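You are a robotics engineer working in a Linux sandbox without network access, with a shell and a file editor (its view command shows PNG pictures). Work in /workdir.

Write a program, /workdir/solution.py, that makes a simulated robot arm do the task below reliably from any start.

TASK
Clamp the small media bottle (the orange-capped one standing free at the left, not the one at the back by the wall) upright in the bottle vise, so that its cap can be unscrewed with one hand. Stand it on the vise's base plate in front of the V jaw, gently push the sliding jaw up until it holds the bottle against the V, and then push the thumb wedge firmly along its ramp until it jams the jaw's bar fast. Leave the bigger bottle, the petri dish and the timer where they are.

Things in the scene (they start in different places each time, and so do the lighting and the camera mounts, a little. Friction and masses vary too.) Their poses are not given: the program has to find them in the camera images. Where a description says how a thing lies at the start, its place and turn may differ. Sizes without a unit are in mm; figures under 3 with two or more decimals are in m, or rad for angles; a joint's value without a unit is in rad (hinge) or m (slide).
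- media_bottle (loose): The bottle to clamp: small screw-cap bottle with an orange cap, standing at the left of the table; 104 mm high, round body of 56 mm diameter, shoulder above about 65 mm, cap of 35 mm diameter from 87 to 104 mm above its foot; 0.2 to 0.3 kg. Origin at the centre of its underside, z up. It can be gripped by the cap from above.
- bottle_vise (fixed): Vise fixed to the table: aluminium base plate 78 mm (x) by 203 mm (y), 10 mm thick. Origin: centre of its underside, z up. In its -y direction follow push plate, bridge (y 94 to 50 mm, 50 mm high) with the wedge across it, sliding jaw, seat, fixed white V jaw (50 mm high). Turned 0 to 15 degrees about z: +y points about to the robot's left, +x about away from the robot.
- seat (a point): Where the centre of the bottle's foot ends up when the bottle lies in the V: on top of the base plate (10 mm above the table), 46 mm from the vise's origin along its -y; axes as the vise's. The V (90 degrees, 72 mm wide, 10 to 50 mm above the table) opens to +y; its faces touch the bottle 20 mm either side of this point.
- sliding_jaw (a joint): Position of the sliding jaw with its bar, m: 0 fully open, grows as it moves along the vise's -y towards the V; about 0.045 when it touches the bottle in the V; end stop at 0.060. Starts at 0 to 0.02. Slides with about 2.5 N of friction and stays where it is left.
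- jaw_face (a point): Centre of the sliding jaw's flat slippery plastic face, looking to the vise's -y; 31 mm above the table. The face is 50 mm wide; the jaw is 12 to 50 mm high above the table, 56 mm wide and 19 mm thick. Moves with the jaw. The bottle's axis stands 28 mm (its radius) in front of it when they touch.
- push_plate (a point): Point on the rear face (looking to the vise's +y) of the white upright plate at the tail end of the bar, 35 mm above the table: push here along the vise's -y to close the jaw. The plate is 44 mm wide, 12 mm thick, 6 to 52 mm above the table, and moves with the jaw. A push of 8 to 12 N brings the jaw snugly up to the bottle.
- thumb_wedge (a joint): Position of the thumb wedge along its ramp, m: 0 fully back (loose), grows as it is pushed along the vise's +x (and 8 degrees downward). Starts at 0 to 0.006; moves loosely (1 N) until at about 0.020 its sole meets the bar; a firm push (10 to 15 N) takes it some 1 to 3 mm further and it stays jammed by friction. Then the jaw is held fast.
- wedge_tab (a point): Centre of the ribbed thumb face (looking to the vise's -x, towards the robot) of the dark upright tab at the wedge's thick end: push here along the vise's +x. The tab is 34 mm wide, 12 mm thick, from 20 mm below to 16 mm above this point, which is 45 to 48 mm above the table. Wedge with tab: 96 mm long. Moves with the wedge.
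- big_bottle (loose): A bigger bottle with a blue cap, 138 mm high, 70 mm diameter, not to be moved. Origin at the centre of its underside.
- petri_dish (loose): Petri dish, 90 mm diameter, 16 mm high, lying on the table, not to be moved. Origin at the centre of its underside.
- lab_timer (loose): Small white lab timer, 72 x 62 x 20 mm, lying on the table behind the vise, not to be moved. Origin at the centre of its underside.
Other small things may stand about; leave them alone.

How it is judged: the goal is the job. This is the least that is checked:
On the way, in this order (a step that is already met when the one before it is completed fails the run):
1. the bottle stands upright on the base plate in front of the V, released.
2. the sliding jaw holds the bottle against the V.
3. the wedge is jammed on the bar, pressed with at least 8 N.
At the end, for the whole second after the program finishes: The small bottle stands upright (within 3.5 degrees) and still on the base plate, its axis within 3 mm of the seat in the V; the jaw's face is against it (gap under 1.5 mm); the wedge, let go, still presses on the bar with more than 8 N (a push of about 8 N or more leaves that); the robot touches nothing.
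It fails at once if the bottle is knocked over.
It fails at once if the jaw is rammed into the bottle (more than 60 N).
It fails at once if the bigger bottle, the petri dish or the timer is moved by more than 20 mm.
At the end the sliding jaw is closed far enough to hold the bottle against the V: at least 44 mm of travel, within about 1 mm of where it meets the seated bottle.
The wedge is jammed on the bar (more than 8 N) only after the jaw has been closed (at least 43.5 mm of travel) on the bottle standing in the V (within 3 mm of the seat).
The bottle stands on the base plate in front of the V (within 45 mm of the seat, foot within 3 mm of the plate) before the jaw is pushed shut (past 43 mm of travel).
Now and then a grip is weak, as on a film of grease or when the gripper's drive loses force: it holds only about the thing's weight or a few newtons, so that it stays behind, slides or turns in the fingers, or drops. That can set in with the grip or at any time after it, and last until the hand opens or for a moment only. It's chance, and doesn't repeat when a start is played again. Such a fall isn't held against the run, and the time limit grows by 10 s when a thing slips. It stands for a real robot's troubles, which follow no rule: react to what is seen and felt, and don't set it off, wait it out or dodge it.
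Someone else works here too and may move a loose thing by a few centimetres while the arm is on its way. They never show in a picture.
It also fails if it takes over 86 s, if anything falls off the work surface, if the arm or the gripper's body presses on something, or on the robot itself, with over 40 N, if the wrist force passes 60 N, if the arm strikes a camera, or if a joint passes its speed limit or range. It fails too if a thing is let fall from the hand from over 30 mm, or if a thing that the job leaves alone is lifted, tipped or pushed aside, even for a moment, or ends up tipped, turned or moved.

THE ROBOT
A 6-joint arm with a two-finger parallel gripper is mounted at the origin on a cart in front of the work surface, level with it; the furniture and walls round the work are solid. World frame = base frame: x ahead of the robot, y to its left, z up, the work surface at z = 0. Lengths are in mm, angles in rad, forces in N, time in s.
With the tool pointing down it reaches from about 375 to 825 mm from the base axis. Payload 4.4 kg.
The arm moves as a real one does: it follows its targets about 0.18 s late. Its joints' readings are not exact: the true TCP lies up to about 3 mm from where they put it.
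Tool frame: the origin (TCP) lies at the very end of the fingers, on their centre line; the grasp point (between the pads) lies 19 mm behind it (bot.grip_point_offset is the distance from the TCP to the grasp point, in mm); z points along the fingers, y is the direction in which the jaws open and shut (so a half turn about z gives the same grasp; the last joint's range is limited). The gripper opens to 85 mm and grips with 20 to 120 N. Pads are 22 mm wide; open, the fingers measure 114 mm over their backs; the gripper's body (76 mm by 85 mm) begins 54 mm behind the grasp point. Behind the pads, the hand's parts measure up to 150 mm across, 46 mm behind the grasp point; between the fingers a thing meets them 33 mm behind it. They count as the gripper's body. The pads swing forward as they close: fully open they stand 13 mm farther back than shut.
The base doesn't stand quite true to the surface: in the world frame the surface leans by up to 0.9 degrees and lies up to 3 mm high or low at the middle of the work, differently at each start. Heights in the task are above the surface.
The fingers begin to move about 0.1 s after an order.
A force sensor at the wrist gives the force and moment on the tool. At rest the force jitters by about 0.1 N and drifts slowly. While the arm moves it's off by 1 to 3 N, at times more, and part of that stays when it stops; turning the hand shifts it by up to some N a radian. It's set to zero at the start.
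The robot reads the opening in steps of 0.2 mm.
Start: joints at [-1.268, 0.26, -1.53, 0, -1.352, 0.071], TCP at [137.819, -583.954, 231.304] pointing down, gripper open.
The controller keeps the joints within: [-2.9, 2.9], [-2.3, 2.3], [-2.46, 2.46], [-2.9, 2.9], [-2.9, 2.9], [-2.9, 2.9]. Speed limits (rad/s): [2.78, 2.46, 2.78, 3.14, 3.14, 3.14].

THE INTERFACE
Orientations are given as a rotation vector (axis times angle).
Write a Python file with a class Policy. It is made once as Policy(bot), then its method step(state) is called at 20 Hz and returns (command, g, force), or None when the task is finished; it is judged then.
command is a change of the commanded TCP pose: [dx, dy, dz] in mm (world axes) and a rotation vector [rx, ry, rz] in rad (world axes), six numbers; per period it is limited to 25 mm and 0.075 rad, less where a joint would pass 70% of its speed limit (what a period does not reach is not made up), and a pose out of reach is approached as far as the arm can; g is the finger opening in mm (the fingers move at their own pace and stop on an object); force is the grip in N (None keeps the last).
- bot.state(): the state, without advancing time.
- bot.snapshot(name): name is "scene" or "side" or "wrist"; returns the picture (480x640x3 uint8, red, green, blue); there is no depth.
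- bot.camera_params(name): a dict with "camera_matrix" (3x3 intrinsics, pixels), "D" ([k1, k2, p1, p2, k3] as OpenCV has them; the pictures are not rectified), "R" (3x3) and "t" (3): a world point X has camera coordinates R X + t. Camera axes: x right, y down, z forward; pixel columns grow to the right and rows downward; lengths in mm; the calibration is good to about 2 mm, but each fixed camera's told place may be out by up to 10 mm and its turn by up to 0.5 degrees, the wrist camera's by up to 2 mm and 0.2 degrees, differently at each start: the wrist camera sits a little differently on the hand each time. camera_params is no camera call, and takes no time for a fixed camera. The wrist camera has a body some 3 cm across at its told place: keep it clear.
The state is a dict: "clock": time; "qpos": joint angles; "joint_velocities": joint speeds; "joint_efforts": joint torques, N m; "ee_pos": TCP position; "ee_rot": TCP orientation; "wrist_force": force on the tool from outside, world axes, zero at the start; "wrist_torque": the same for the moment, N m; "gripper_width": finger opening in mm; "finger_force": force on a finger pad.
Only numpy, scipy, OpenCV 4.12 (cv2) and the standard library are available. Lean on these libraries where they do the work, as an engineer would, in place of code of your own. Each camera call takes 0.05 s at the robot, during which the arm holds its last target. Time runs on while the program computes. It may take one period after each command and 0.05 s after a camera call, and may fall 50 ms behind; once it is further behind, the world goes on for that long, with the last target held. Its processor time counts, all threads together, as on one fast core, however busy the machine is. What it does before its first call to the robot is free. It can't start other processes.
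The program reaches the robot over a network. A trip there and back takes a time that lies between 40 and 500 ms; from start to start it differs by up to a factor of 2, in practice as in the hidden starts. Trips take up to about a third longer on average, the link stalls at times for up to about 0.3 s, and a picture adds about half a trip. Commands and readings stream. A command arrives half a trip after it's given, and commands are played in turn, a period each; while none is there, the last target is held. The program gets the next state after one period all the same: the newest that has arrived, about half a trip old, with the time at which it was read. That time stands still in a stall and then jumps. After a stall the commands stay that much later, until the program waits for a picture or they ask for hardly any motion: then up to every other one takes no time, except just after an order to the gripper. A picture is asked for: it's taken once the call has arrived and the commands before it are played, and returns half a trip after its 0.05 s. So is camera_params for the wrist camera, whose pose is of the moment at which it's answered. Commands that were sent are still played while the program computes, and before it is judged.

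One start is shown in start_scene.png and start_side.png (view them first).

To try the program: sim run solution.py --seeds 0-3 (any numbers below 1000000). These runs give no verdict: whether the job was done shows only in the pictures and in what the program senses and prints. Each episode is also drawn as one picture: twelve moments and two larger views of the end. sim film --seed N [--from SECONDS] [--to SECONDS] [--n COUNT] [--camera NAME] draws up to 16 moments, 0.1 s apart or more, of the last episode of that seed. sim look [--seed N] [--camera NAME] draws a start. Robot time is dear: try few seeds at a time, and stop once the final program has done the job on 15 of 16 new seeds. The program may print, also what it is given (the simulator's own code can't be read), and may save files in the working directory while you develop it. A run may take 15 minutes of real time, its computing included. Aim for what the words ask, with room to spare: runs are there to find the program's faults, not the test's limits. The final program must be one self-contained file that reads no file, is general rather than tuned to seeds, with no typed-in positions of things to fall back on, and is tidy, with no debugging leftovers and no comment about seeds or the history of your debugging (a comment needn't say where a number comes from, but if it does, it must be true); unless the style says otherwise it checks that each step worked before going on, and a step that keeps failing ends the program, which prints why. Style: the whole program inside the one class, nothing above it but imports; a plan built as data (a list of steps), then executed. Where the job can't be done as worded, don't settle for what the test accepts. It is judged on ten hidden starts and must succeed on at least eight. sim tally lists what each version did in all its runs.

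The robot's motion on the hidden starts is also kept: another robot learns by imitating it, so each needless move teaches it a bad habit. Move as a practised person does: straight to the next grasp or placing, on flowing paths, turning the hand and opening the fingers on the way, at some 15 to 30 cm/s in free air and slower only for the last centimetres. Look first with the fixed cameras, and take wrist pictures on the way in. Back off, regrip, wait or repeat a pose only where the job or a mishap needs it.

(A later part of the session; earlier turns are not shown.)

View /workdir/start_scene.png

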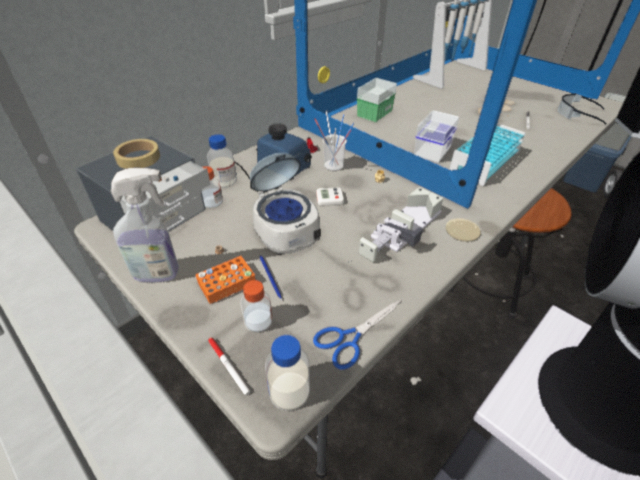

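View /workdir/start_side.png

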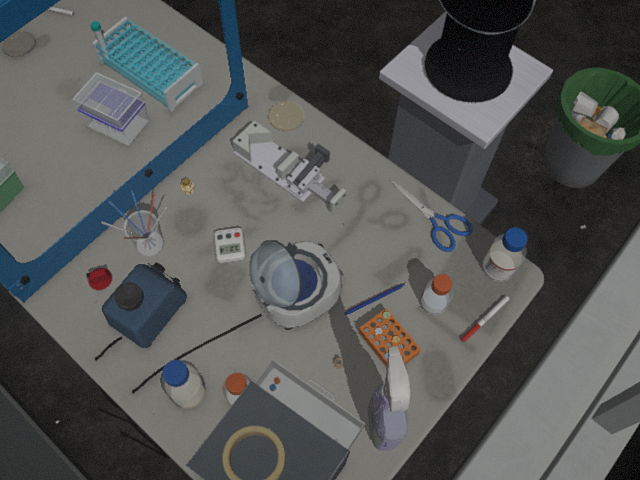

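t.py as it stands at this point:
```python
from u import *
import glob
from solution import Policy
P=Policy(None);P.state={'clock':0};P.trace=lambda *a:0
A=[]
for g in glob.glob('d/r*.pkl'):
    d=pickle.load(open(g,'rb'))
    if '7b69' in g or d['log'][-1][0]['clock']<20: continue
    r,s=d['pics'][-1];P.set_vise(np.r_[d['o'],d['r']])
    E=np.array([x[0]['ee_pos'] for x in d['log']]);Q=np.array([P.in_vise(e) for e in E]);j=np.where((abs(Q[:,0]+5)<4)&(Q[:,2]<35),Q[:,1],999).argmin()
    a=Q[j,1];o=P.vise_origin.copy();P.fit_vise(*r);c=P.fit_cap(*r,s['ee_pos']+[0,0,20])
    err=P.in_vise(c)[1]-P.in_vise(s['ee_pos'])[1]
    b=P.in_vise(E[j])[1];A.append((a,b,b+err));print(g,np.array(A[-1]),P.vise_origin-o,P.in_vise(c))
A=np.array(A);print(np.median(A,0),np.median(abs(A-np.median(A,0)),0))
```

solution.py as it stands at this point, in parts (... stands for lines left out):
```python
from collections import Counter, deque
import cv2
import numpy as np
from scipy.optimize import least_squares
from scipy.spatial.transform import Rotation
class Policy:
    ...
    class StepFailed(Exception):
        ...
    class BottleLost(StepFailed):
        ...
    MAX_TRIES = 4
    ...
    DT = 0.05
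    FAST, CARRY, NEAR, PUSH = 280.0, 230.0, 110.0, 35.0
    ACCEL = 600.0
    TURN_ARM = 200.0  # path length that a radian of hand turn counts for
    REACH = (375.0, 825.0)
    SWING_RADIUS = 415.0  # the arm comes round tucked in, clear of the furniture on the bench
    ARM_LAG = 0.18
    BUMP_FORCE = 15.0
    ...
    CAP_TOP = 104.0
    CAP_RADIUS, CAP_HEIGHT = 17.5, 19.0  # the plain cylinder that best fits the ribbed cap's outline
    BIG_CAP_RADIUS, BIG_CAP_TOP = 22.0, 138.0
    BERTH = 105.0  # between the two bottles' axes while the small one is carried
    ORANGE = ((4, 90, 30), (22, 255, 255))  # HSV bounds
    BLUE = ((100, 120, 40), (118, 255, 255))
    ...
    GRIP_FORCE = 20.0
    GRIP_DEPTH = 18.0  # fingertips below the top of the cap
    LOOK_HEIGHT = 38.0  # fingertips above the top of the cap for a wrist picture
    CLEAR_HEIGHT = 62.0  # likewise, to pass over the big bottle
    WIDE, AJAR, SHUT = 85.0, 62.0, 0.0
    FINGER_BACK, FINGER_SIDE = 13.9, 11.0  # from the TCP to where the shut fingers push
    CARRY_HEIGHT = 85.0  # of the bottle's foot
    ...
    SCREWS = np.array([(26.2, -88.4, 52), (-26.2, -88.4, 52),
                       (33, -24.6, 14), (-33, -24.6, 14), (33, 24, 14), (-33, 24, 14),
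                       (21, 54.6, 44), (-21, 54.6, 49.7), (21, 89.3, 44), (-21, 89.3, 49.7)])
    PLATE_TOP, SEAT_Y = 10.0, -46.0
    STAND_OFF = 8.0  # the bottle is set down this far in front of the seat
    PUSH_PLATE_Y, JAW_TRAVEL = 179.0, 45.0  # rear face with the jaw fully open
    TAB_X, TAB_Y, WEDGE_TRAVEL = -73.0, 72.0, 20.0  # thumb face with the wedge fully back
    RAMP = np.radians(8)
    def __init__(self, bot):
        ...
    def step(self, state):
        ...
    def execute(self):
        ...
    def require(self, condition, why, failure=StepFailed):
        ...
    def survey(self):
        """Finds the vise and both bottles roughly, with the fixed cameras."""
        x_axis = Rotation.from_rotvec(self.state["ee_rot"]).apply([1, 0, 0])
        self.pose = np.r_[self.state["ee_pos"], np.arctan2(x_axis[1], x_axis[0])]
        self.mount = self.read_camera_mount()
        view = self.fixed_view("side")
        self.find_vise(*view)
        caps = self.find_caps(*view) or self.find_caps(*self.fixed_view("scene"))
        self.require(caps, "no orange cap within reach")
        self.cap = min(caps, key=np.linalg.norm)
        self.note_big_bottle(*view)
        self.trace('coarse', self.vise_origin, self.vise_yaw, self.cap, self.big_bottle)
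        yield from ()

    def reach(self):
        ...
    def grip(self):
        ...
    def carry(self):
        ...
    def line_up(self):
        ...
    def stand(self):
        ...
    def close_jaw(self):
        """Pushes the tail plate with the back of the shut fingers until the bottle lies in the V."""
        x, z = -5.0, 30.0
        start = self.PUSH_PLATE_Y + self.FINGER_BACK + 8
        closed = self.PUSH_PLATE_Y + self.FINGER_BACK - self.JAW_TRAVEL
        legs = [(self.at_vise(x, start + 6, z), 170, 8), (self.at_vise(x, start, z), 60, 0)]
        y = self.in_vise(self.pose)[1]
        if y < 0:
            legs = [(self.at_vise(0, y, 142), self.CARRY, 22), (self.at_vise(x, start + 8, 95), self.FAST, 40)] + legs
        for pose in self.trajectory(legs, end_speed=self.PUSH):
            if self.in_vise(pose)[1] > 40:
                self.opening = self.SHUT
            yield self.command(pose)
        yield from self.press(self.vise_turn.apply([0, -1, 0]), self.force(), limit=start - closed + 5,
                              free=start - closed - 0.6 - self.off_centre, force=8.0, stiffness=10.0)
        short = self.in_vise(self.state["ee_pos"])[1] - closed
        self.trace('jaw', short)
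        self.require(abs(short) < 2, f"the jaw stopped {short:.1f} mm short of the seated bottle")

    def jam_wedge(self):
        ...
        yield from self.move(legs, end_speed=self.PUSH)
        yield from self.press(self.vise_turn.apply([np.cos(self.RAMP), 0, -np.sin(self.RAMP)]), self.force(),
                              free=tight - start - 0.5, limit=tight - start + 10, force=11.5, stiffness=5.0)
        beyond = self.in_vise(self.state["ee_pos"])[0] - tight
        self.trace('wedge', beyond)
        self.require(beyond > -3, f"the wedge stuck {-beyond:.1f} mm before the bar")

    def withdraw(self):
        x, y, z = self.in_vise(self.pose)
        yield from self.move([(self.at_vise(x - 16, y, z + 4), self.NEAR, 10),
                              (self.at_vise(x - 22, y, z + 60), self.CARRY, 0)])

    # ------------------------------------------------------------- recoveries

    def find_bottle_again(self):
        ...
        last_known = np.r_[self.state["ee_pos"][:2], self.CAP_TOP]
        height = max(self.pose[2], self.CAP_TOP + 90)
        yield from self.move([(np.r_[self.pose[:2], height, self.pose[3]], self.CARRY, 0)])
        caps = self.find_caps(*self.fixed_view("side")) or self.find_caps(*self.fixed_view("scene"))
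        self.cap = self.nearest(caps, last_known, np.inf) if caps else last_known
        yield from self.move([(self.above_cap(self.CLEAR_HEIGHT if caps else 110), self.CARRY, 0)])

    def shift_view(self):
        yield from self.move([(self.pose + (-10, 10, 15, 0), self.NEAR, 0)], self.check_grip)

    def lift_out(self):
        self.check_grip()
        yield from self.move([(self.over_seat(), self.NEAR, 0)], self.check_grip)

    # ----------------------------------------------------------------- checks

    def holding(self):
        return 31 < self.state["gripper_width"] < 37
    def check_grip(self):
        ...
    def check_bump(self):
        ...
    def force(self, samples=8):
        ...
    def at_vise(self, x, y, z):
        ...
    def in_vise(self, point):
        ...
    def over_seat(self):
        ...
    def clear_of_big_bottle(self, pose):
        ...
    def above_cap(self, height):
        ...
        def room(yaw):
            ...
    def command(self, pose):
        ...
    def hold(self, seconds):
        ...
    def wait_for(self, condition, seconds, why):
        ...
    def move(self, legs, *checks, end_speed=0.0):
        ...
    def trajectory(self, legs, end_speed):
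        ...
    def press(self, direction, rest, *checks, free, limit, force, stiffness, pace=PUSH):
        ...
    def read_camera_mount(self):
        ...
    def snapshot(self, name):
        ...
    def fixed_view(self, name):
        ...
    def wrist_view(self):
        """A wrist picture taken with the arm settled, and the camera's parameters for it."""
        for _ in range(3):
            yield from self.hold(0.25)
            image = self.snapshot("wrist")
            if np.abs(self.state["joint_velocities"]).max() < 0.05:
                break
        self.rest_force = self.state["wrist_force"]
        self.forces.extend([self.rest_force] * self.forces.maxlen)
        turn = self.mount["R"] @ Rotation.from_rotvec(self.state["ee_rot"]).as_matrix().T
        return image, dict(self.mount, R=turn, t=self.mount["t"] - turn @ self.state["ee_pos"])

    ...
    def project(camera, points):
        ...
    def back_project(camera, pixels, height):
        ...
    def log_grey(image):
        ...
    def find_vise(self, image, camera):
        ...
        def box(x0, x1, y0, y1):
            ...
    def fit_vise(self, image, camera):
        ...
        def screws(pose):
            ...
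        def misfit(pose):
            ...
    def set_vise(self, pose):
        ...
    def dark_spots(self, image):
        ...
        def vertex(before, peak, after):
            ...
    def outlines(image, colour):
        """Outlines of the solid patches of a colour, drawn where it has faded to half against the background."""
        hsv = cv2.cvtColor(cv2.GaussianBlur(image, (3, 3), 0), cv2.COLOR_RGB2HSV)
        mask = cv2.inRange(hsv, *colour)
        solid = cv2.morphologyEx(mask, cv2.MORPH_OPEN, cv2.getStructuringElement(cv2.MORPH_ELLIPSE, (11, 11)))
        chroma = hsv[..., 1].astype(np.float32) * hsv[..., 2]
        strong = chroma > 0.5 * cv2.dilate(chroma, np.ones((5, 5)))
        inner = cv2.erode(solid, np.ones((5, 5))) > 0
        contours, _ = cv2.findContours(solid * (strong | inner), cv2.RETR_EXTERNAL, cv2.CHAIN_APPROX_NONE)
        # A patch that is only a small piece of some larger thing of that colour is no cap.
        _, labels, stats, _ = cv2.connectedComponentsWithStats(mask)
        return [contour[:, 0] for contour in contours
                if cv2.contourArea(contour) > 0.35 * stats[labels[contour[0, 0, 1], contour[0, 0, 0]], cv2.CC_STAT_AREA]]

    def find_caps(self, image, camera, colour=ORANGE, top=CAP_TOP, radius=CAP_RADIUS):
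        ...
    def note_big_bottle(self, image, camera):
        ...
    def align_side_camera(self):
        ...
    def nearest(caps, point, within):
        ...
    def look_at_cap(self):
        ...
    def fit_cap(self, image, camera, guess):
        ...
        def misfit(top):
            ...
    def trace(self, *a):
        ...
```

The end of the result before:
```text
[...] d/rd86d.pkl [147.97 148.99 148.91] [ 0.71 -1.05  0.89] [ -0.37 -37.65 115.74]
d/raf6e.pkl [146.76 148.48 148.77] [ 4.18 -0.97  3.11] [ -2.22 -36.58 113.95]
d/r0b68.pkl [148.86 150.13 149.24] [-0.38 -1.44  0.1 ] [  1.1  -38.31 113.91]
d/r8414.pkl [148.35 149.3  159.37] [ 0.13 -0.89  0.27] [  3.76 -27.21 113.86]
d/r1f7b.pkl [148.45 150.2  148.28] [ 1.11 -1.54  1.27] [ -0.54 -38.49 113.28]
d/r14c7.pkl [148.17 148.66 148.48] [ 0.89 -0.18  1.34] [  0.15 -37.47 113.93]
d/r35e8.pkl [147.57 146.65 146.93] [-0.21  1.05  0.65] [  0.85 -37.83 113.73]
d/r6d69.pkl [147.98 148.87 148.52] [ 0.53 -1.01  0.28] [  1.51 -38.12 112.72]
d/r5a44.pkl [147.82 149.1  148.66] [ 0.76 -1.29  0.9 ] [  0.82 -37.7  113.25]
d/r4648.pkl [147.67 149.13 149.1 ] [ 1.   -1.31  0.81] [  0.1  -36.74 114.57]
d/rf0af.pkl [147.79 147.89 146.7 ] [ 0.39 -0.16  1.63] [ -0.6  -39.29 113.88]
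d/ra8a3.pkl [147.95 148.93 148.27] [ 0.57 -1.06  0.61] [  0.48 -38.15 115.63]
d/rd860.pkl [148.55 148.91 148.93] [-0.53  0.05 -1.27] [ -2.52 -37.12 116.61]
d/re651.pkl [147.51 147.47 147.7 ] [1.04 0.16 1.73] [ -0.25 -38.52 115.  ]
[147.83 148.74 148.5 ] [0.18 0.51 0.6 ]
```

```bash
cd /workdir; python3 - <<'E'
import re
s=open('solution.py').read()
def R(a,b):
    global s
    assert s.count(a)==1,a
    s=s.replace(a,b)
R('''            yield from self.hold(0.25)
            image''','''            yield from self.hold(0.2)
            for command in self.hold(0.6):
                yield command
                if np.linalg.norm(self.pose[:3] - self.state["ee_pos"]) < 4:
                    break
            image''')
open('traced.py','w').write(s)
s=s[:s.index('\n    def trace')]
s=re.sub(r' *self\.trace\(.*\n','',s)
R('        yield from ()\n','        yield from self.hold(self.DT)\n')
R('''        return [contour[:, 0] for contour in contours
                if cv2.contourArea(contour) > 0.35 * stats[labels[contour[0, 0, 1], contour[0, 0, 0]], cv2.CC_STAT_AREA]]
''','''        outlines = [contour[:, 0] for contour in contours]
        return [outline for outline in outlines
                if cv2.contourArea(outline) > 0.35 * stats[labels[outline[0, 1], outline[0, 0]], cv2.CC_STAT_AREA]]
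''')
R('f"the jaw stopped {short:.1f} mm short of the seated bottle"','f"the jaw stopped {short:+.1f} mm from where it meets the seated bottle"')
R('''    def withdraw(self):
''','''    def withdraw(self):
        """Backs off the tab and lifts the hand clear."""
''')
R('''    def shift_view(self):
''','''    def shift_view(self):
        """Moves a little, so that the next picture shows the vise from another place."""
''')
R('''    def lift_out(self):
        self.check_grip()
''','''    def lift_out(self):
        """Takes the bottle back up after it met something on the way down."""
''')
open('solution.py','w').write(s)
E
awk 'length>120' solution.py; sed -n 1,330p solution.py
```

```bash
cd /workdir; sim run solution.py --seeds 100-107 | grep -v printed
```

```text
from collections import Counter, deque

import cv2
import numpy as np
from scipy.optimize import least_squares
from scipy.spatial.transform import Rotation


class Policy:
    """Stands the small media bottle in the vise, closes the jaw on it and jams the wedge.

    Units are mm, rad, N and s. The tool always points down, so a hand pose is
    (x, y, z, yaw); yaw is the heading of the tool's x axis, the wrist camera's side.
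    Steps are generators that yield one robot command per period.
    """

    class StepFailed(Exception):
        """A step's check did not pass; the message says why."""

    class BottleLost(StepFailed):
        """The bottle is neither in the hand nor where it was meant to be."""

    MAX_TRIES = 4

    # Motion
    DT = 0.05
    FAST, CARRY, NEAR, PUSH = 280.0, 230.0, 110.0, 35.0
    ACCEL = 600.0
    TURN_ARM = 200.0  # path length that a radian of hand turn counts for
    REACH = (375.0, 825.0)
    SWING_RADIUS = 415.0  # the arm comes round tucked in, clear of the furniture on the bench
    ARM_LAG = 0.18
    BUMP_FORCE = 15.0

    # Bottles
    CAP_TOP = 104.0
    CAP_RADIUS, CAP_HEIGHT = 17.5, 19.0  # the plain cylinder that best fits the ribbed cap's outline
    BIG_CAP_RADIUS, BIG_CAP_TOP = 22.0, 138.0
    BERTH = 105.0  # between the two bottles' axes while the small one is carried
    ORANGE = ((4, 90, 30), (22, 255, 255))  # HSV bounds
    BLUE = ((100, 120, 40), (118, 255, 255))

    # Hand
    GRIP_FORCE = 20.0
    GRIP_DEPTH = 18.0  # fingertips below the top of the cap
    LOOK_HEIGHT = 38.0  # fingertips above the top of the cap for a wrist picture
    CLEAR_HEIGHT = 62.0  # likewise, to pass over the big bottle
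    WIDE, AJAR, SHUT = 85.0, 62.0, 0.0
    FINGER_BACK, FINGER_SIDE = 13.9, 11.0  # from the TCP to where the shut fingers push
    CARRY_HEIGHT = 85.0  # of the bottle's foot

    # Vise, in its own frame; the screw heads are the wrist camera's landmarks
    SCREWS = np.array([(26.2, -88.4, 52), (-26.2, -88.4, 52),
                       (33, -24.6, 14), (-33, -24.6, 14), (33, 24, 14), (-33, 24, 14),
                       (21, 54.6, 44), (-21, 54.6, 49.7), (21, 89.3, 44), (-21, 89.3, 49.7)])
    PLATE_TOP, SEAT_Y = 10.0, -46.0
    STAND_OFF = 8.0  # the bottle is set down this far in front of the seat
    PUSH_PLATE_Y, JAW_TRAVEL = 179.0, 45.0  # rear face with the jaw fully open
    TAB_X, TAB_Y, WEDGE_TRAVEL = -73.0, 72.0, 20.0  # thumb face with the wedge fully back
    RAMP = np.radians(8)

    def __init__(self, bot):
        self.bot = bot
        # Each step: its name, its action, and what is done before it is tried again.
        self.plan = [
            ("survey the table", self.survey, []),
            ("reach for the bottle", self.reach, []),
            ("grip the cap", self.grip, [self.find_bottle_again]),
            ("carry the bottle", self.carry, []),
            ("line up with the vise", self.line_up, [self.shift_view]),
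            ("stand the bottle", self.stand, [self.lift_out, self.line_up]),
            ("close the jaw", self.close_jaw, []),
            ("jam the wedge", self.jam_wedge, []),
            ("withdraw", self.withdraw, []),
        ]
        self.after_loss = "grip the cap"
        self.opening = self.WIDE
        self.forces = deque(maxlen=8)
        self.trips = []
        self.camera_shift = {"side": np.zeros(3), "scene": np.zeros(3)}
        self.big_bottle = None
        self.commands = self.execute()

    def step(self, state):
        self.state = state
        self.forces.append(state["wrist_force"])
        return next(self.commands, None)

    def execute(self):
        names = [name for name, _, _ in self.plan]
        failures = Counter()
        index, again = 0, False
        while index < len(self.plan):
            name, action, recovery = self.plan[index]
            try:
                for part in (recovery if again else []) + [action]:
                    yield from part()
                index, again = index + 1, False
            except self.StepFailed as why:
                failures[name] += 1
                print(f"{self.state['clock']:.1f} s: could not {name}: {why}")
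                if failures[name] >= self.MAX_TRIES:
                    print(f"Giving up: '{name}' failed {failures[name]} times.")
                    return
                again = True
                if isinstance(why, self.BottleLost):
                    index = names.index(self.after_loss)
        print("The bottle is clamped.")

    def require(self, condition, why, failure=StepFailed):
        if not condition:
            raise failure(why)

    # ------------------------------------------------------------------ steps

    def survey(self):
        """Finds the vise and both bottles roughly, with the fixed cameras."""
        x_axis = Rotation.from_rotvec(self.state["ee_rot"]).apply([1, 0, 0])
        self.pose = np.r_[self.state["ee_pos"], np.arctan2(x_axis[1], x_axis[0])]
        self.mount = self.read_camera_mount()
        view = self.fixed_view("side")
        self.find_vise(*view)
        caps = self.find_caps(*view) or self.find_caps(*self.fixed_view("scene"))
        self.require(caps, "no orange cap within reach")
        self.cap = min(caps, key=np.linalg.norm)
        self.note_big_bottle(*view)
        yield from self.hold(self.DT)

    def reach(self):
        """Swings round the base to just above the bottle."""
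        goal = self.above_cap(self.CLEAR_HEIGHT)
        first, last = (np.arctan2(pose[1], pose[0]) for pose in (self.pose, goal))
        legs = []
        for share in (1 / 3, 2 / 3):
            heading = first + share * (last - first)
            height, yaw = self.pose[2:] + (share ** 2, share) * (goal - self.pose)[2:]
            legs.append((np.r_[self.SWING_RADIUS * np.cos(heading), self.SWING_RADIUS * np.sin(heading), height, yaw],
                         self.FAST, 130))
        yield from self.move(legs + [(goal, self.FAST, 50), (self.above_cap(self.LOOK_HEIGHT), self.FAST, 0)])

    def grip(self):
        """Measures the cap from close by, since it may have been moved, and takes hold of it."""
        yield from self.look_at_cap()
        if np.linalg.norm(self.cap[:2] - self.pose[:2]) > 45:
            yield from self.move([(self.above_cap(self.CLEAR_HEIGHT), self.CARRY, 0)])
            yield from self.look_at_cap()
        self.opening = self.AJAR
        yield from self.move([(self.above_cap(18), self.CARRY, 16), (self.above_cap(-self.GRIP_DEPTH), self.NEAR, 0)],
                             self.check_bump)
        yield from self.hold(0.1)
        self.opening = self.SHUT
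        yield from self.hold(0.45)
        self.align_side_camera()
        yield from self.wait_for(lambda: self.holding() and self.state["finger_force"] > 0.8 * self.GRIP_FORCE,
                                 1.0, "the fingers did not close firmly on the cap")

    def carry(self):
        """Lifts the bottle and takes it over the vise, giving the big bottle a wide berth."""
        goal = self.over_seat()
        lifted = self.clear_of_big_bottle(np.r_[self.pose[:2], max(goal[2], self.pose[2] + 30), self.pose[3]])
        way = goal - lifted
        beside_vise = np.linalg.norm(way[:2]) < 260
        legs = [(lifted, self.CARRY, 15 if beside_vise else 60)]
        if self.big_bottle is not None:
            share = (self.big_bottle - lifted[:2]) @ way[:2] / max(way[:2] @ way[:2], 1.0)
            if 0 < share < 1:
                legs.append((self.clear_of_big_bottle(lifted + share * way), self.CARRY, 40))
        yield from self.move(legs + [(goal, self.CARRY, 0)], self.check_grip)

    def line_up(self):
        """Measures the vise and the cap in the fingers in one picture, so that the camera's errors cancel."""
        image, camera = yield from self.wrist_view()
        self.check_grip()
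        tcp = self.state["ee_pos"]
        cap = self.fit_cap(image, camera, tcp + (0, 0, self.GRIP_DEPTH))
        self.require(cap is not None and np.linalg.norm(cap - tcp) < 35, "the cap is not seen between the fingers")
        self.fit_vise(image, camera)
        # The fingers centre the cap, so any offset seen across them is the camera's.
        across = Rotation.from_rotvec(self.state["ee_rot"]).apply([0, 1, 0])
        self.camera_error = across * ((cap - tcp) @ across)
        self.cap_in_hand = cap - self.camera_error - tcp
        self.vise_origin = self.vise_origin - self.camera_error

    def stand(self):
        """Sets the bottle down in front of the V, lets go and sees that it stands there."""
        spot = np.array([0, self.SEAT_Y + self.STAND_OFF, self.PLATE_TOP + self.CAP_TOP])
        down = self.at_vise(*spot) - np.r_[self.cap_in_hand, 0]
        # The last stretch is slow enough to stop on a bottle that has slid down in the fingers, or out of them.
        slow = self.cap_in_hand[2] + 6
        try:
            yield from self.move([(down + (0, 0, 60, 0), self.NEAR, 10), (down + (0, 0, slow + 16, 0), 75, 0),
                                  (down + (0, 0, slow + 6, 0), 45, 0), (down + (0, 0, slow, 0), 27, 0)],
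                                 self.check_grip, self.check_bump, end_speed=16)
            yield from self.press(np.array([0, 0, -1.0]), self.rest_force, self.check_grip,
                                  free=slow, pace=16, limit=slow + 8, force=4.5, stiffness=4.0)
            height = self.state["ee_pos"][2] - 1
        except self.BottleLost:
            print(f"{self.state['clock']:.1f} s: the bottle slipped on the way down; looking where it stands")
            self.opening = self.AJAR
            yield self.command(self.pose + (0, 0, 15, 0))
            height = max(self.state["ee_pos"][2], down[2] + self.LOOK_HEIGHT)
        self.opening = self.AJAR
        yield from self.move([(np.r_[self.pose[:2], height, self.pose[3]], self.CARRY, 0)])
        yield from self.hold(0.15)
        image, camera = yield from self.wrist_view()
        cap = self.fit_cap(image, camera, self.at_vise(*spot)[:3])
        self.require(cap is not None, "no upright cap is in sight", self.BottleLost)
        x, y, z = np.abs(self.in_vise(cap - self.camera_error) - spot)
        self.require(x < 4.5 and y < 14 and z < 8, "it does not stand in front of the V", self.BottleLost)
        self.off_centre = x
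        yield from self.wait_for(lambda: self.state["gripper_width"] > 45, 1.0, "the fingers did not open")

    def close_jaw(self):
        """Pushes the tail plate with the back of the shut fingers until the bottle lies in the V."""
        x, z = -5.0, 30.0
        start = self.PUSH_PLATE_Y + self.FINGER_BACK + 8
        closed = self.PUSH_PLATE_Y + self.FINGER_BACK - self.JAW_TRAVEL
        legs = [(self.at_vise(x, start + 6, z), 170, 8), (self.at_vise(x, start, z), 60, 0)]
        y = self.in_vise(self.pose)[1]
        if y < 0:
            legs = [(self.at_vise(0, y, 142), self.CARRY, 22), (self.at_vise(x, start + 8, 95), self.FAST, 40)] + legs
        for pose in self.trajectory(legs, end_speed=self.PUSH):
            if self.in_vise(pose)[1] > 40:
                self.opening = self.SHUT
            yield self.command(pose)
        yield from self.press(self.vise_turn.apply([0, -1, 0]), self.force(), limit=start - closed + 5,
                              free=start - closed - 0.6 - self.off_centre, force=8.0, stiffness=10.0)
        short = self.in_vise(self.state["ee_pos"])[1] - closed
        self.require(abs(short) < 2, f"the jaw stopped {short:+.1f} mm from where it meets the seated bottle")

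    def jam_wedge(self):
        """Goes round to the wedge's tab and pushes it down its ramp with the side of the fingers."""
        z = 44.0
        start = self.TAB_X - self.FINGER_SIDE - 8
        tight = self.TAB_X - self.FINGER_SIDE + self.WEDGE_TRAVEL
        legs = [(self.at_vise(start - 8, self.TAB_Y, z), 170, 10), (self.at_vise(start, self.TAB_Y, z), 60, 0)]
        x, y, _ = self.in_vise(self.pose)
        if y > self.TAB_Y + 40:
            legs = [(self.at_vise(x - 6, y + 14, z - 10), self.NEAR, 10),
                    (self.at_vise(start - 10, y + 10, z), 200, 50)] + legs
        yield from self.move(legs, end_speed=self.PUSH)
        yield from self.press(self.vise_turn.apply([np.cos(self.RAMP), 0, -np.sin(self.RAMP)]), self.force(),
                              free=tight - start - 0.5, limit=tight - start + 10, force=11.5, stiffness=5.0)
        beyond = self.in_vise(self.state["ee_pos"])[0] - tight
        self.require(beyond > -3, f"the wedge stuck {-beyond:.1f} mm before the bar")

    def withdraw(self):
        """Backs off the tab and lifts the hand clear."""
        x, y, z = self.in_vise(self.pose)
        yield from self.move([(self.at_vise(x - 16, y, z + 4), self.NEAR, 10),
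                              (self.at_vise(x - 22, y, z + 60), self.CARRY, 0)])

    # ------------------------------------------------------------- recoveries

    def find_bottle_again(self):
        """Opens the hand, rises clear and goes above where the fixed cameras now see the cap."""
        self.opening = self.WIDE
        if self.holding():
            yield from self.hold(0.4)
        last_known = np.r_[self.state["ee_pos"][:2], self.CAP_TOP]
        height = max(self.pose[2], self.CAP_TOP + 90)
        yield from self.move([(np.r_[self.pose[:2], height, self.pose[3]], self.CARRY, 0)])
        caps = self.find_caps(*self.fixed_view("side")) or self.find_caps(*self.fixed_view("scene"))
        self.cap = self.nearest(caps, last_known, np.inf) if caps else last_known
        yield from self.move([(self.above_cap(self.CLEAR_HEIGHT if caps else 110), self.CARRY, 0)])

    def shift_view(self):
        """Moves a little, so that the next picture shows the vise from another place."""
        yield from self.move([(self.pose + (-10, 10, 15, 0), self.NEAR, 0)], self.check_grip)

    def lift_out(self):
        """Takes the bottle back up after it met something on the way down."""
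        yield from self.move([(self.over_seat(), self.NEAR, 0)], self.check_grip)

    # ----------------------------------------------------------------- checks

    def holding(self):
        return 31 < self.state["gripper_width"] < 37

    def check_grip(self):
        self.require(self.holding(), "the cap slipped out of the fingers", self.BottleLost)

    def check_bump(self):
        self.require(np.linalg.norm(self.force(3) - self.rest_force) < self.BUMP_FORCE, "the hand met something")

    def force(self, samples=8):
        return np.median(list(self.forces)[-samples:], axis=0)

    # ----------------------------------------------------------------- motion

    def at_vise(self, x, y, z):
        """Hand pose at a point of the vise's frame, with the fingers opening along the vise."""
        return np.r_[self.vise_origin + self.vise_turn.apply([x, y, z]), self.vise_yaw]

    def in_vise(self, point):
        return self.vise_turn.inv().apply(point[:3] - self.vise_origin)

    def over_seat(self):
        return self.at_vise(0, self.SEAT_Y + self.STAND_OFF, self.CARRY_HEIGHT + self.CAP_TOP - self.GRIP_DEPTH)

    def clear_of_big_bottle(self, pose):
        if self.big_bottle is None:
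            return pose
        aside = pose[:2] - self.big_bottle
        return np.r_[self.big_bottle + aside * max(1, self.BERTH / np.linalg.norm(aside)), pose[2:]]

    def above_cap(self, height):
        """Hand pose over the cap, turned from the vise's heading only as far as the big bottle demands."""
        def room(yaw):
            if self.big_bottle is None:
                return np.inf
            x, y, _ = Rotation.from_euler("z", -yaw).apply(np.r_[self.big_bottle - self.cap[:2], 0])
            return np.hypot(x, max(abs(y) - 55, 0))

        yaws = self.vise_yaw + np.radians([0, 20, -20, 40, -40, 60, -60, 80])
        return np.r_[self.cap[:2], self.cap[2] + height, max(yaws, key=lambda yaw: min(room(yaw), 65))]

    def command(self, pose):
        change, self.pose = pose - self.pose, pose
        return np.r_[change[:3], 0.0, 0.0, change[3]], self.opening, self.GRIP_FORCE

    def hold(self, seconds):
        for _ in range(round(seconds / self.DT)):
            yield self.command(self.pose)

    def wait_for(self, condition, seconds, why):
        waiting = self.hold(seconds)
        while not condition():
            command = next(waiting, None)
            self.require(command, why)
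```

```text
seed 100: ran (29.86 s)
  peaks (forces smoothed over 0.04 s; joint_speed as a share of its limit): {'wrist_N': 20.2, 'joint_speed': 0.24}
    7.6 s: could not carry the bottle: the cap slipped out of the fingers
    The bottle is clamped.
seed 101: ran (28.22 s, 0.06 s of it while the program computed)
  peaks (forces smoothed over 0.04 s; joint_speed as a share of its limit): {'wrist_N': 21.51, 'joint_speed': 0.24}
    The bottle is clamped.
seed 102: ran (26.17 s, 0.06 s of it while the program computed)
  peaks (forces smoothed over 0.04 s; joint_speed as a share of its limit): {'wrist_N': 17.97, 'joint_speed': 0.24}; upsets: ['media_bottle was moved 26 mm at 4.1 s']
    The bottle is clamped.
seed 103: ran (26.31 s)
  peaks (forces smoothed over 0.04 s; joint_speed as a share of its limit): {'wrist_N': 15.82, 'joint_speed': 0.24}; upsets: ['media_bottle was moved 18 mm at 4.1 s']
    The bottle is clamped.
seed 104: ran (26.66 s)
  peaks (forces smoothed over 0.04 s; joint_speed as a share of its limit): {'wrist_N': 19.86, 'joint_speed': 0.24}
    The bottle is clamped.
seed 105: ran (25.24 s)
  peaks (forces smoothed over 0.04 s; joint_speed as a share of its limit): {'wrist_N': 20.15, 'joint_speed': 0.24}; upsets: ['media_bottle was moved 29 mm at 4.2 s']
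    The bottle is clamped.
seed 106: ran (31.39 s, 0.05 s of it while the program computed)
  peaks (forces smoothed over 0.04 s; joint_speed as a share of its limit): {'wrist_N': 17.45, 'joint_speed': 0.24}
    The bottle is clamped.
seed 107: ran (26.14 s, 0.07 s of it while the program computed)
  peaks (forces smoothed over 0.04 s; joint_speed as a share of its limit): {'wrist_N': 19.55, 'joint_speed': 0.24}
    The bottle is clamped.
seed 100 drawn, picture: /workdir/pics/film_47_100.png
seed 101 drawn, picture: /workdir/pics/film_47_101.png
seed 102 drawn, picture: /workdir/pics/film_47_102.png
seed 103 drawn, picture: /workdir/pics/film_47_103.png
seed 104 drawn, picture: /workdir/pics/film_47_104.png
seed 105 drawn, picture: /workdir/pics/film_47_105.png
seed 106 drawn, picture: /workdir/pics/film_47_106.png
seed 107 drawn, picture: /workdir/pics/film_47_107.png
8 run
```

```bash
cd /workdir; sim run solution.py --seeds 108-115 | grep -v -E "printed|drawn"; sim tally | tail -8; cat > t.py <<'E'
import cv2,glob,numpy as np
o=[]
for s in range(100,116):
    im=cv2.imread(glob.glob(f'pics/film_*_{s}.png')[0])[675:]
    a=np.hstack([im[:270,150:600],cv2.resize(im[90:270,730:960],(345,270),interpolation=cv2.INTER_CUBIC)]);cv2.putText(a,str(s),(5,25),0,.8,(0,255,255),2);o.append(a)
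for k in (0,8): cv2.imwrite(f'd/e{k}.png',np.vstack([np.hstack(o[i:i+2]) for i in range(k,k+8,2)]))
E
python3 t.py
```

View /workdir/d/e0.png

View /workdir/d/e8.png

View /workdir/pics/film_47_106.png

```text
seed 108: ran (26.6 s, 0.11 s of it while the program computed)
  peaks (forces smoothed over 0.04 s; joint_speed as a share of its limit): {'wrist_N': 18.79, 'joint_speed': 0.24}; upsets: ['media_bottle was moved 27 mm at 4.1 s']
    The bottle is clamped.
seed 109: ran (24.44 s, 0.06 s of it while the program computed)
  peaks (forces smoothed over 0.04 s; joint_speed as a share of its limit): {'wrist_N': 18.61, 'joint_speed': 0.24}
    The bottle is clamped.
seed 110: ran (25.67 s, 0.07 s of it while the program computed)
  peaks (forces smoothed over 0.04 s; joint_speed as a share of its limit): {'wrist_N': 18.64, 'joint_speed': 0.24}
    The bottle is clamped.
seed 111: ran (26.58 s)
  peaks (forces smoothed over 0.04 s; joint_speed as a share of its limit): {'wrist_N': 22.98, 'joint_speed': 0.24}
    The bottle is clamped.
seed 112: ran (26.6 s, 0.07 s of it while the program computed)
  peaks (forces smoothed over 0.04 s; joint_speed as a share of its limit): {'wrist_N': 19.09, 'joint_speed': 0.25}
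    The bottle is clamped.
seed 113: ran (26.1 s, 0.05 s of it while the program computed)
  peaks (forces smoothed over 0.04 s; joint_speed as a share of its limit): {'wrist_N': 18.85, 'joint_speed': 0.24}
    The bottle is clamped.
seed 114: ran (27.17 s)
  peaks (forces smoothed over 0.04 s; joint_speed as a share of its limit): {'wrist_N': 17.68, 'joint_speed': 0.24}
    The bottle is clamped.
seed 115: ran (26.44 s)
  peaks (forces smoothed over 0.04 s; joint_speed as a share of its limit): {'wrist_N': 18.45, 'joint_speed': 0.24}
    The bottle is clamped.
8 run
version 7, i1.py: 1 runs, on seeds 25; peak wrist force 4 N, highest fall 64 mm, largest shift of a thing to be left alone 0 mm
version 8, i2.py: 1 runs, on seeds 26; peak wrist force 62 N, highest fall 24 mm, largest shift of a thing to be left alone 0 mm
version 9, i2.py: 1 runs, on seeds 22; peak wrist force 62 N, highest fall 11 mm, largest shift of a thing to be left alone 0 mm
version 10, i3.py: 1 runs, on seeds 23; peak wrist force 20 N, highest fall 50 mm, largest shift of a thing to be left alone 0 mm
version 11, i4.py: 1 runs, on seeds 24; peak wrist force 36 N, highest fall 2 mm, largest shift of a thing to be left alone 0 mm
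version 12, i2.py: 1 runs, on seeds 22; peak wrist force 20 N, highest fall 18 mm, largest shift of a thing to be left alone 0 mm
version 13, i3.py: 1 runs, on seeds 26; peak wrist force 28 N, highest fall 19 mm, largest shift of a thing to be left alone 0 mm
version 14, solution.py as it stands: 16 runs, on seeds 100-115; peak wrist force 23 N, highest fall 0 mm, largest shift of a thing to be left alone 0 mm
```

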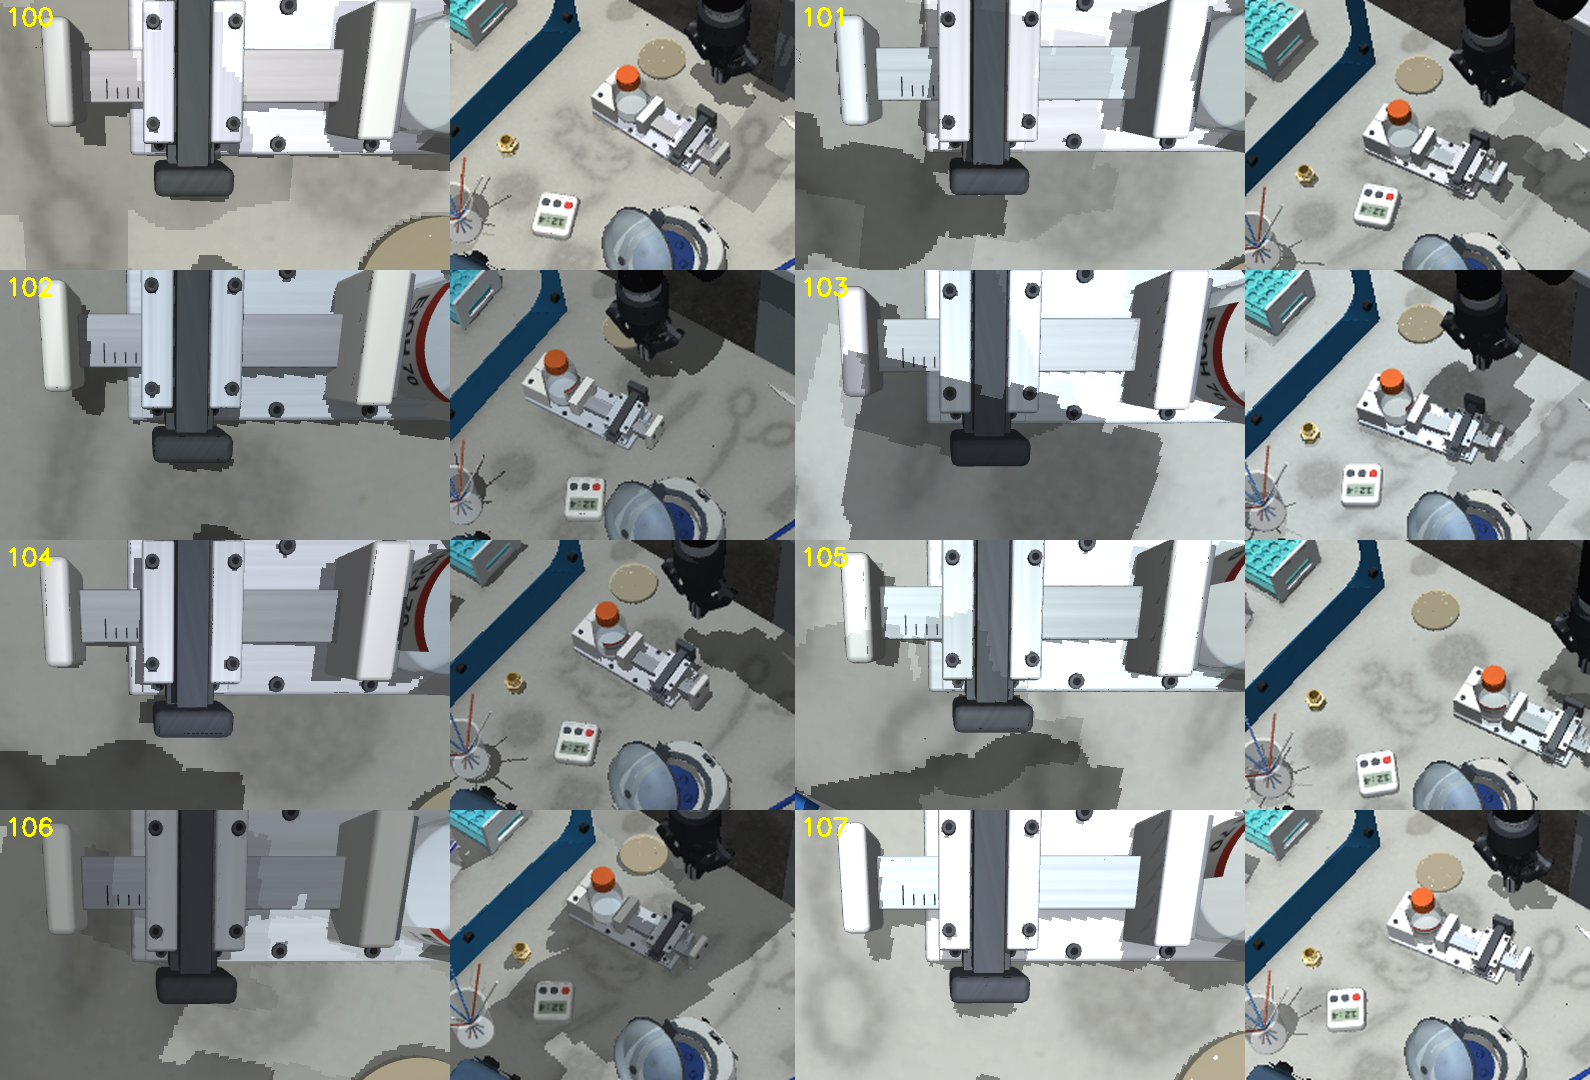

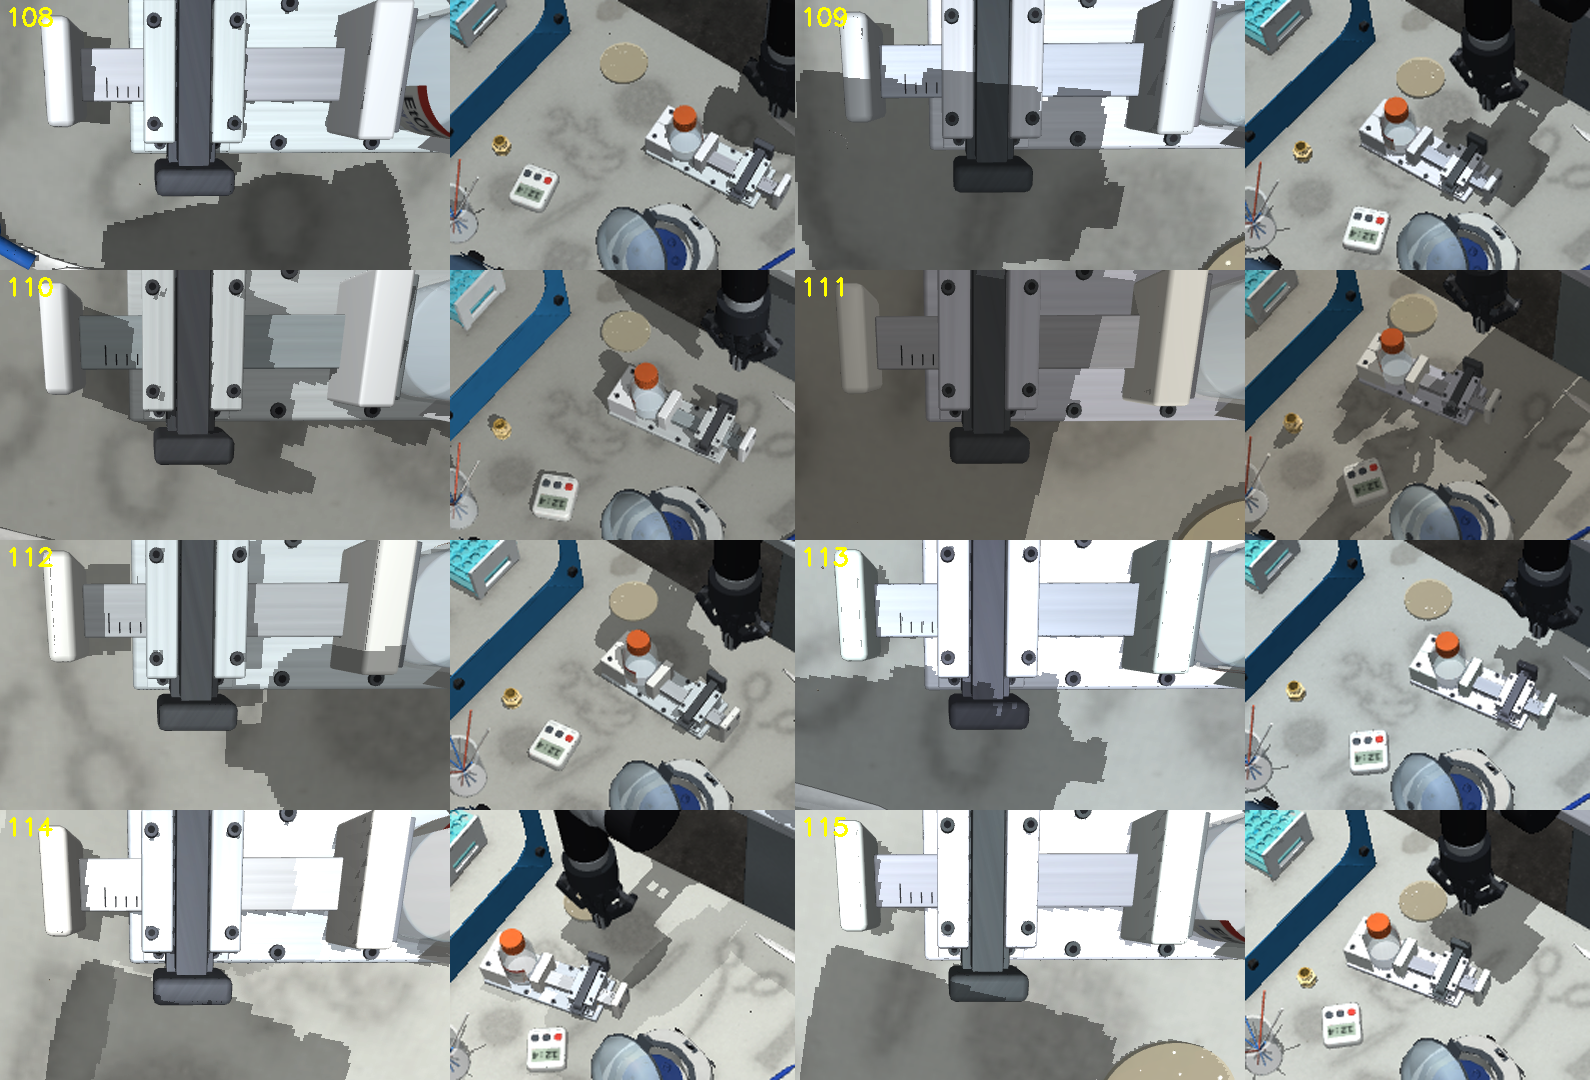

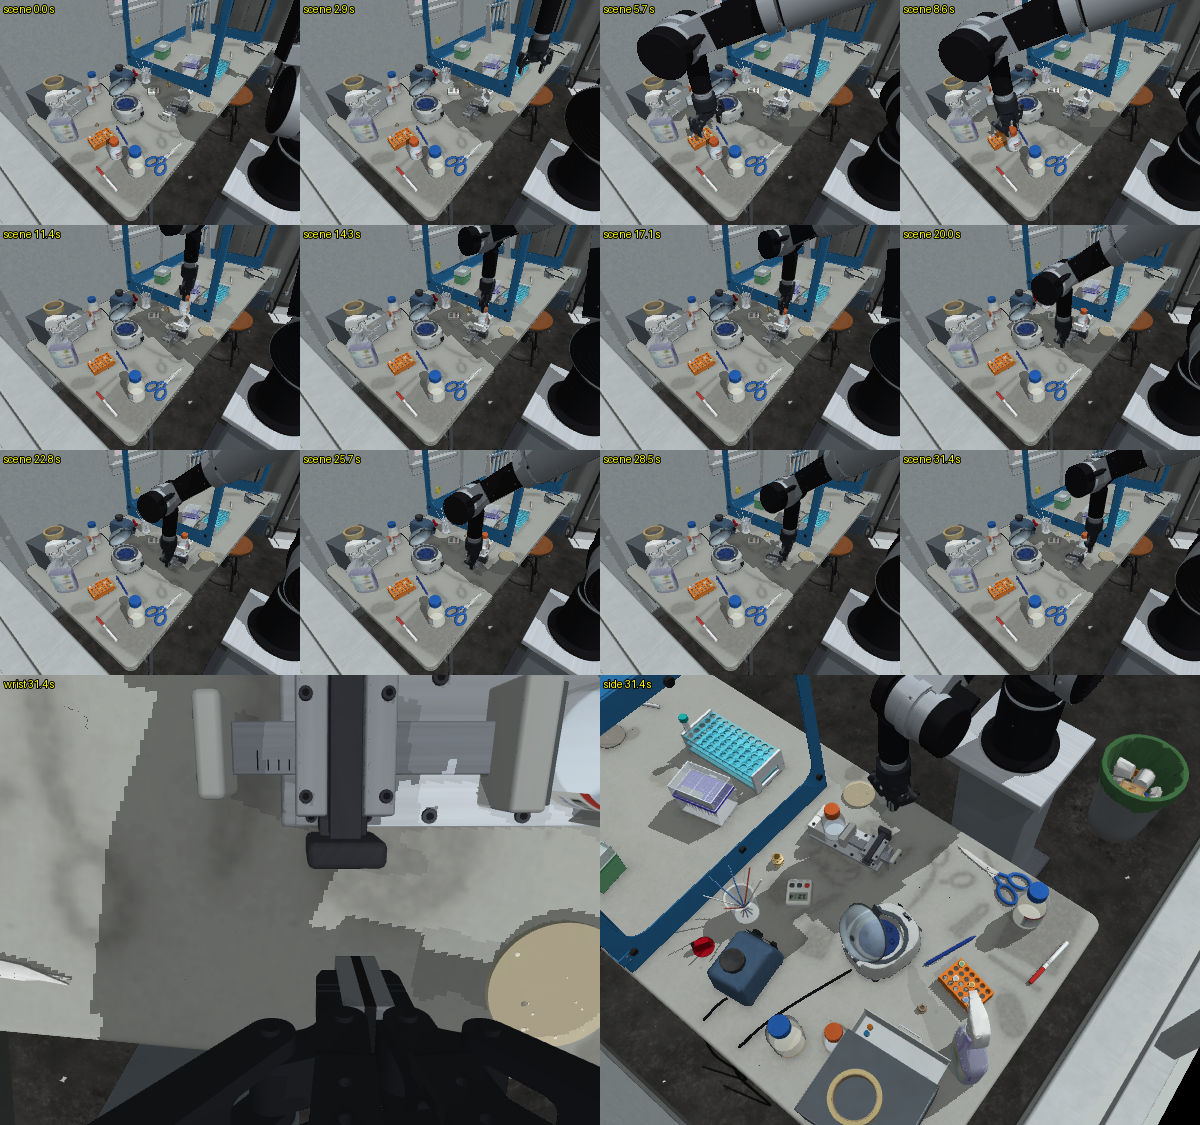

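```bash
cd /workdir; sim tally; grep -n -i -E "trace|seed|open\(|pickle" solution.py; rm -f i?.py dbg.py traced.py v1.py probe*.py t.py v.py ba.py inj.py mk.py lg.py pk.py u.py o.txt; rm -rf d __pycache__; ls
```

```text
versions 1-2: 14 runs
version 3, dbg.py: 1 runs, on seeds 1; peak wrist force 23 N, highest fall 0 mm, largest shift of a thing to be left alone 0 mm
version 4, dbg.py: 3 runs, on seeds 8-10; peak wrist force 57 N, highest fall 0 mm, largest shift of a thing to be left alone 0 mm
version 5, dbg.py: 6 runs, on seeds 2-7; peak wrist force 27 N, highest fall 0 mm, largest shift of a thing to be left alone 0 mm
version 6, dbg.py: 8 runs, on seeds 20-27; peak wrist force 29 N, highest fall 0 mm, largest shift of a thing to be left alone 0 mm
version 7, i1.py: 1 runs, on seeds 25; peak wrist force 4 N, highest fall 64 mm, largest shift of a thing to be left alone 0 mm
version 8, i2.py: 1 runs, on seeds 26; peak wrist force 62 N, highest fall 24 mm, largest shift of a thing to be left alone 0 mm
version 9, i2.py: 1 runs, on seeds 22; peak wrist force 62 N, highest fall 11 mm, largest shift of a thing to be left alone 0 mm
version 10, i3.py: 1 runs, on seeds 23; peak wrist force 20 N, highest fall 50 mm, largest shift of a thing to be left alone 0 mm
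version 11, i4.py: 1 runs, on seeds 24; peak wrist force 36 N, highest fall 2 mm, largest shift of a thing to be left alone 0 mm
version 12, i2.py: 1 runs, on seeds 22; peak wrist force 20 N, highest fall 18 mm, largest shift of a thing to be left alone 0 mm
version 13, i3.py: 1 runs, on seeds 26; peak wrist force 28 N, highest fall 19 mm, largest shift of a thing to be left alone 0 mm
version 14, solution.py as it stands: 16 runs, on seeds 100-115; peak wrist force 23 N, highest fall 0 mm, largest shift of a thing to be left alone 0 mm
pics
solution.py
start_scene.png
start_side.png
```

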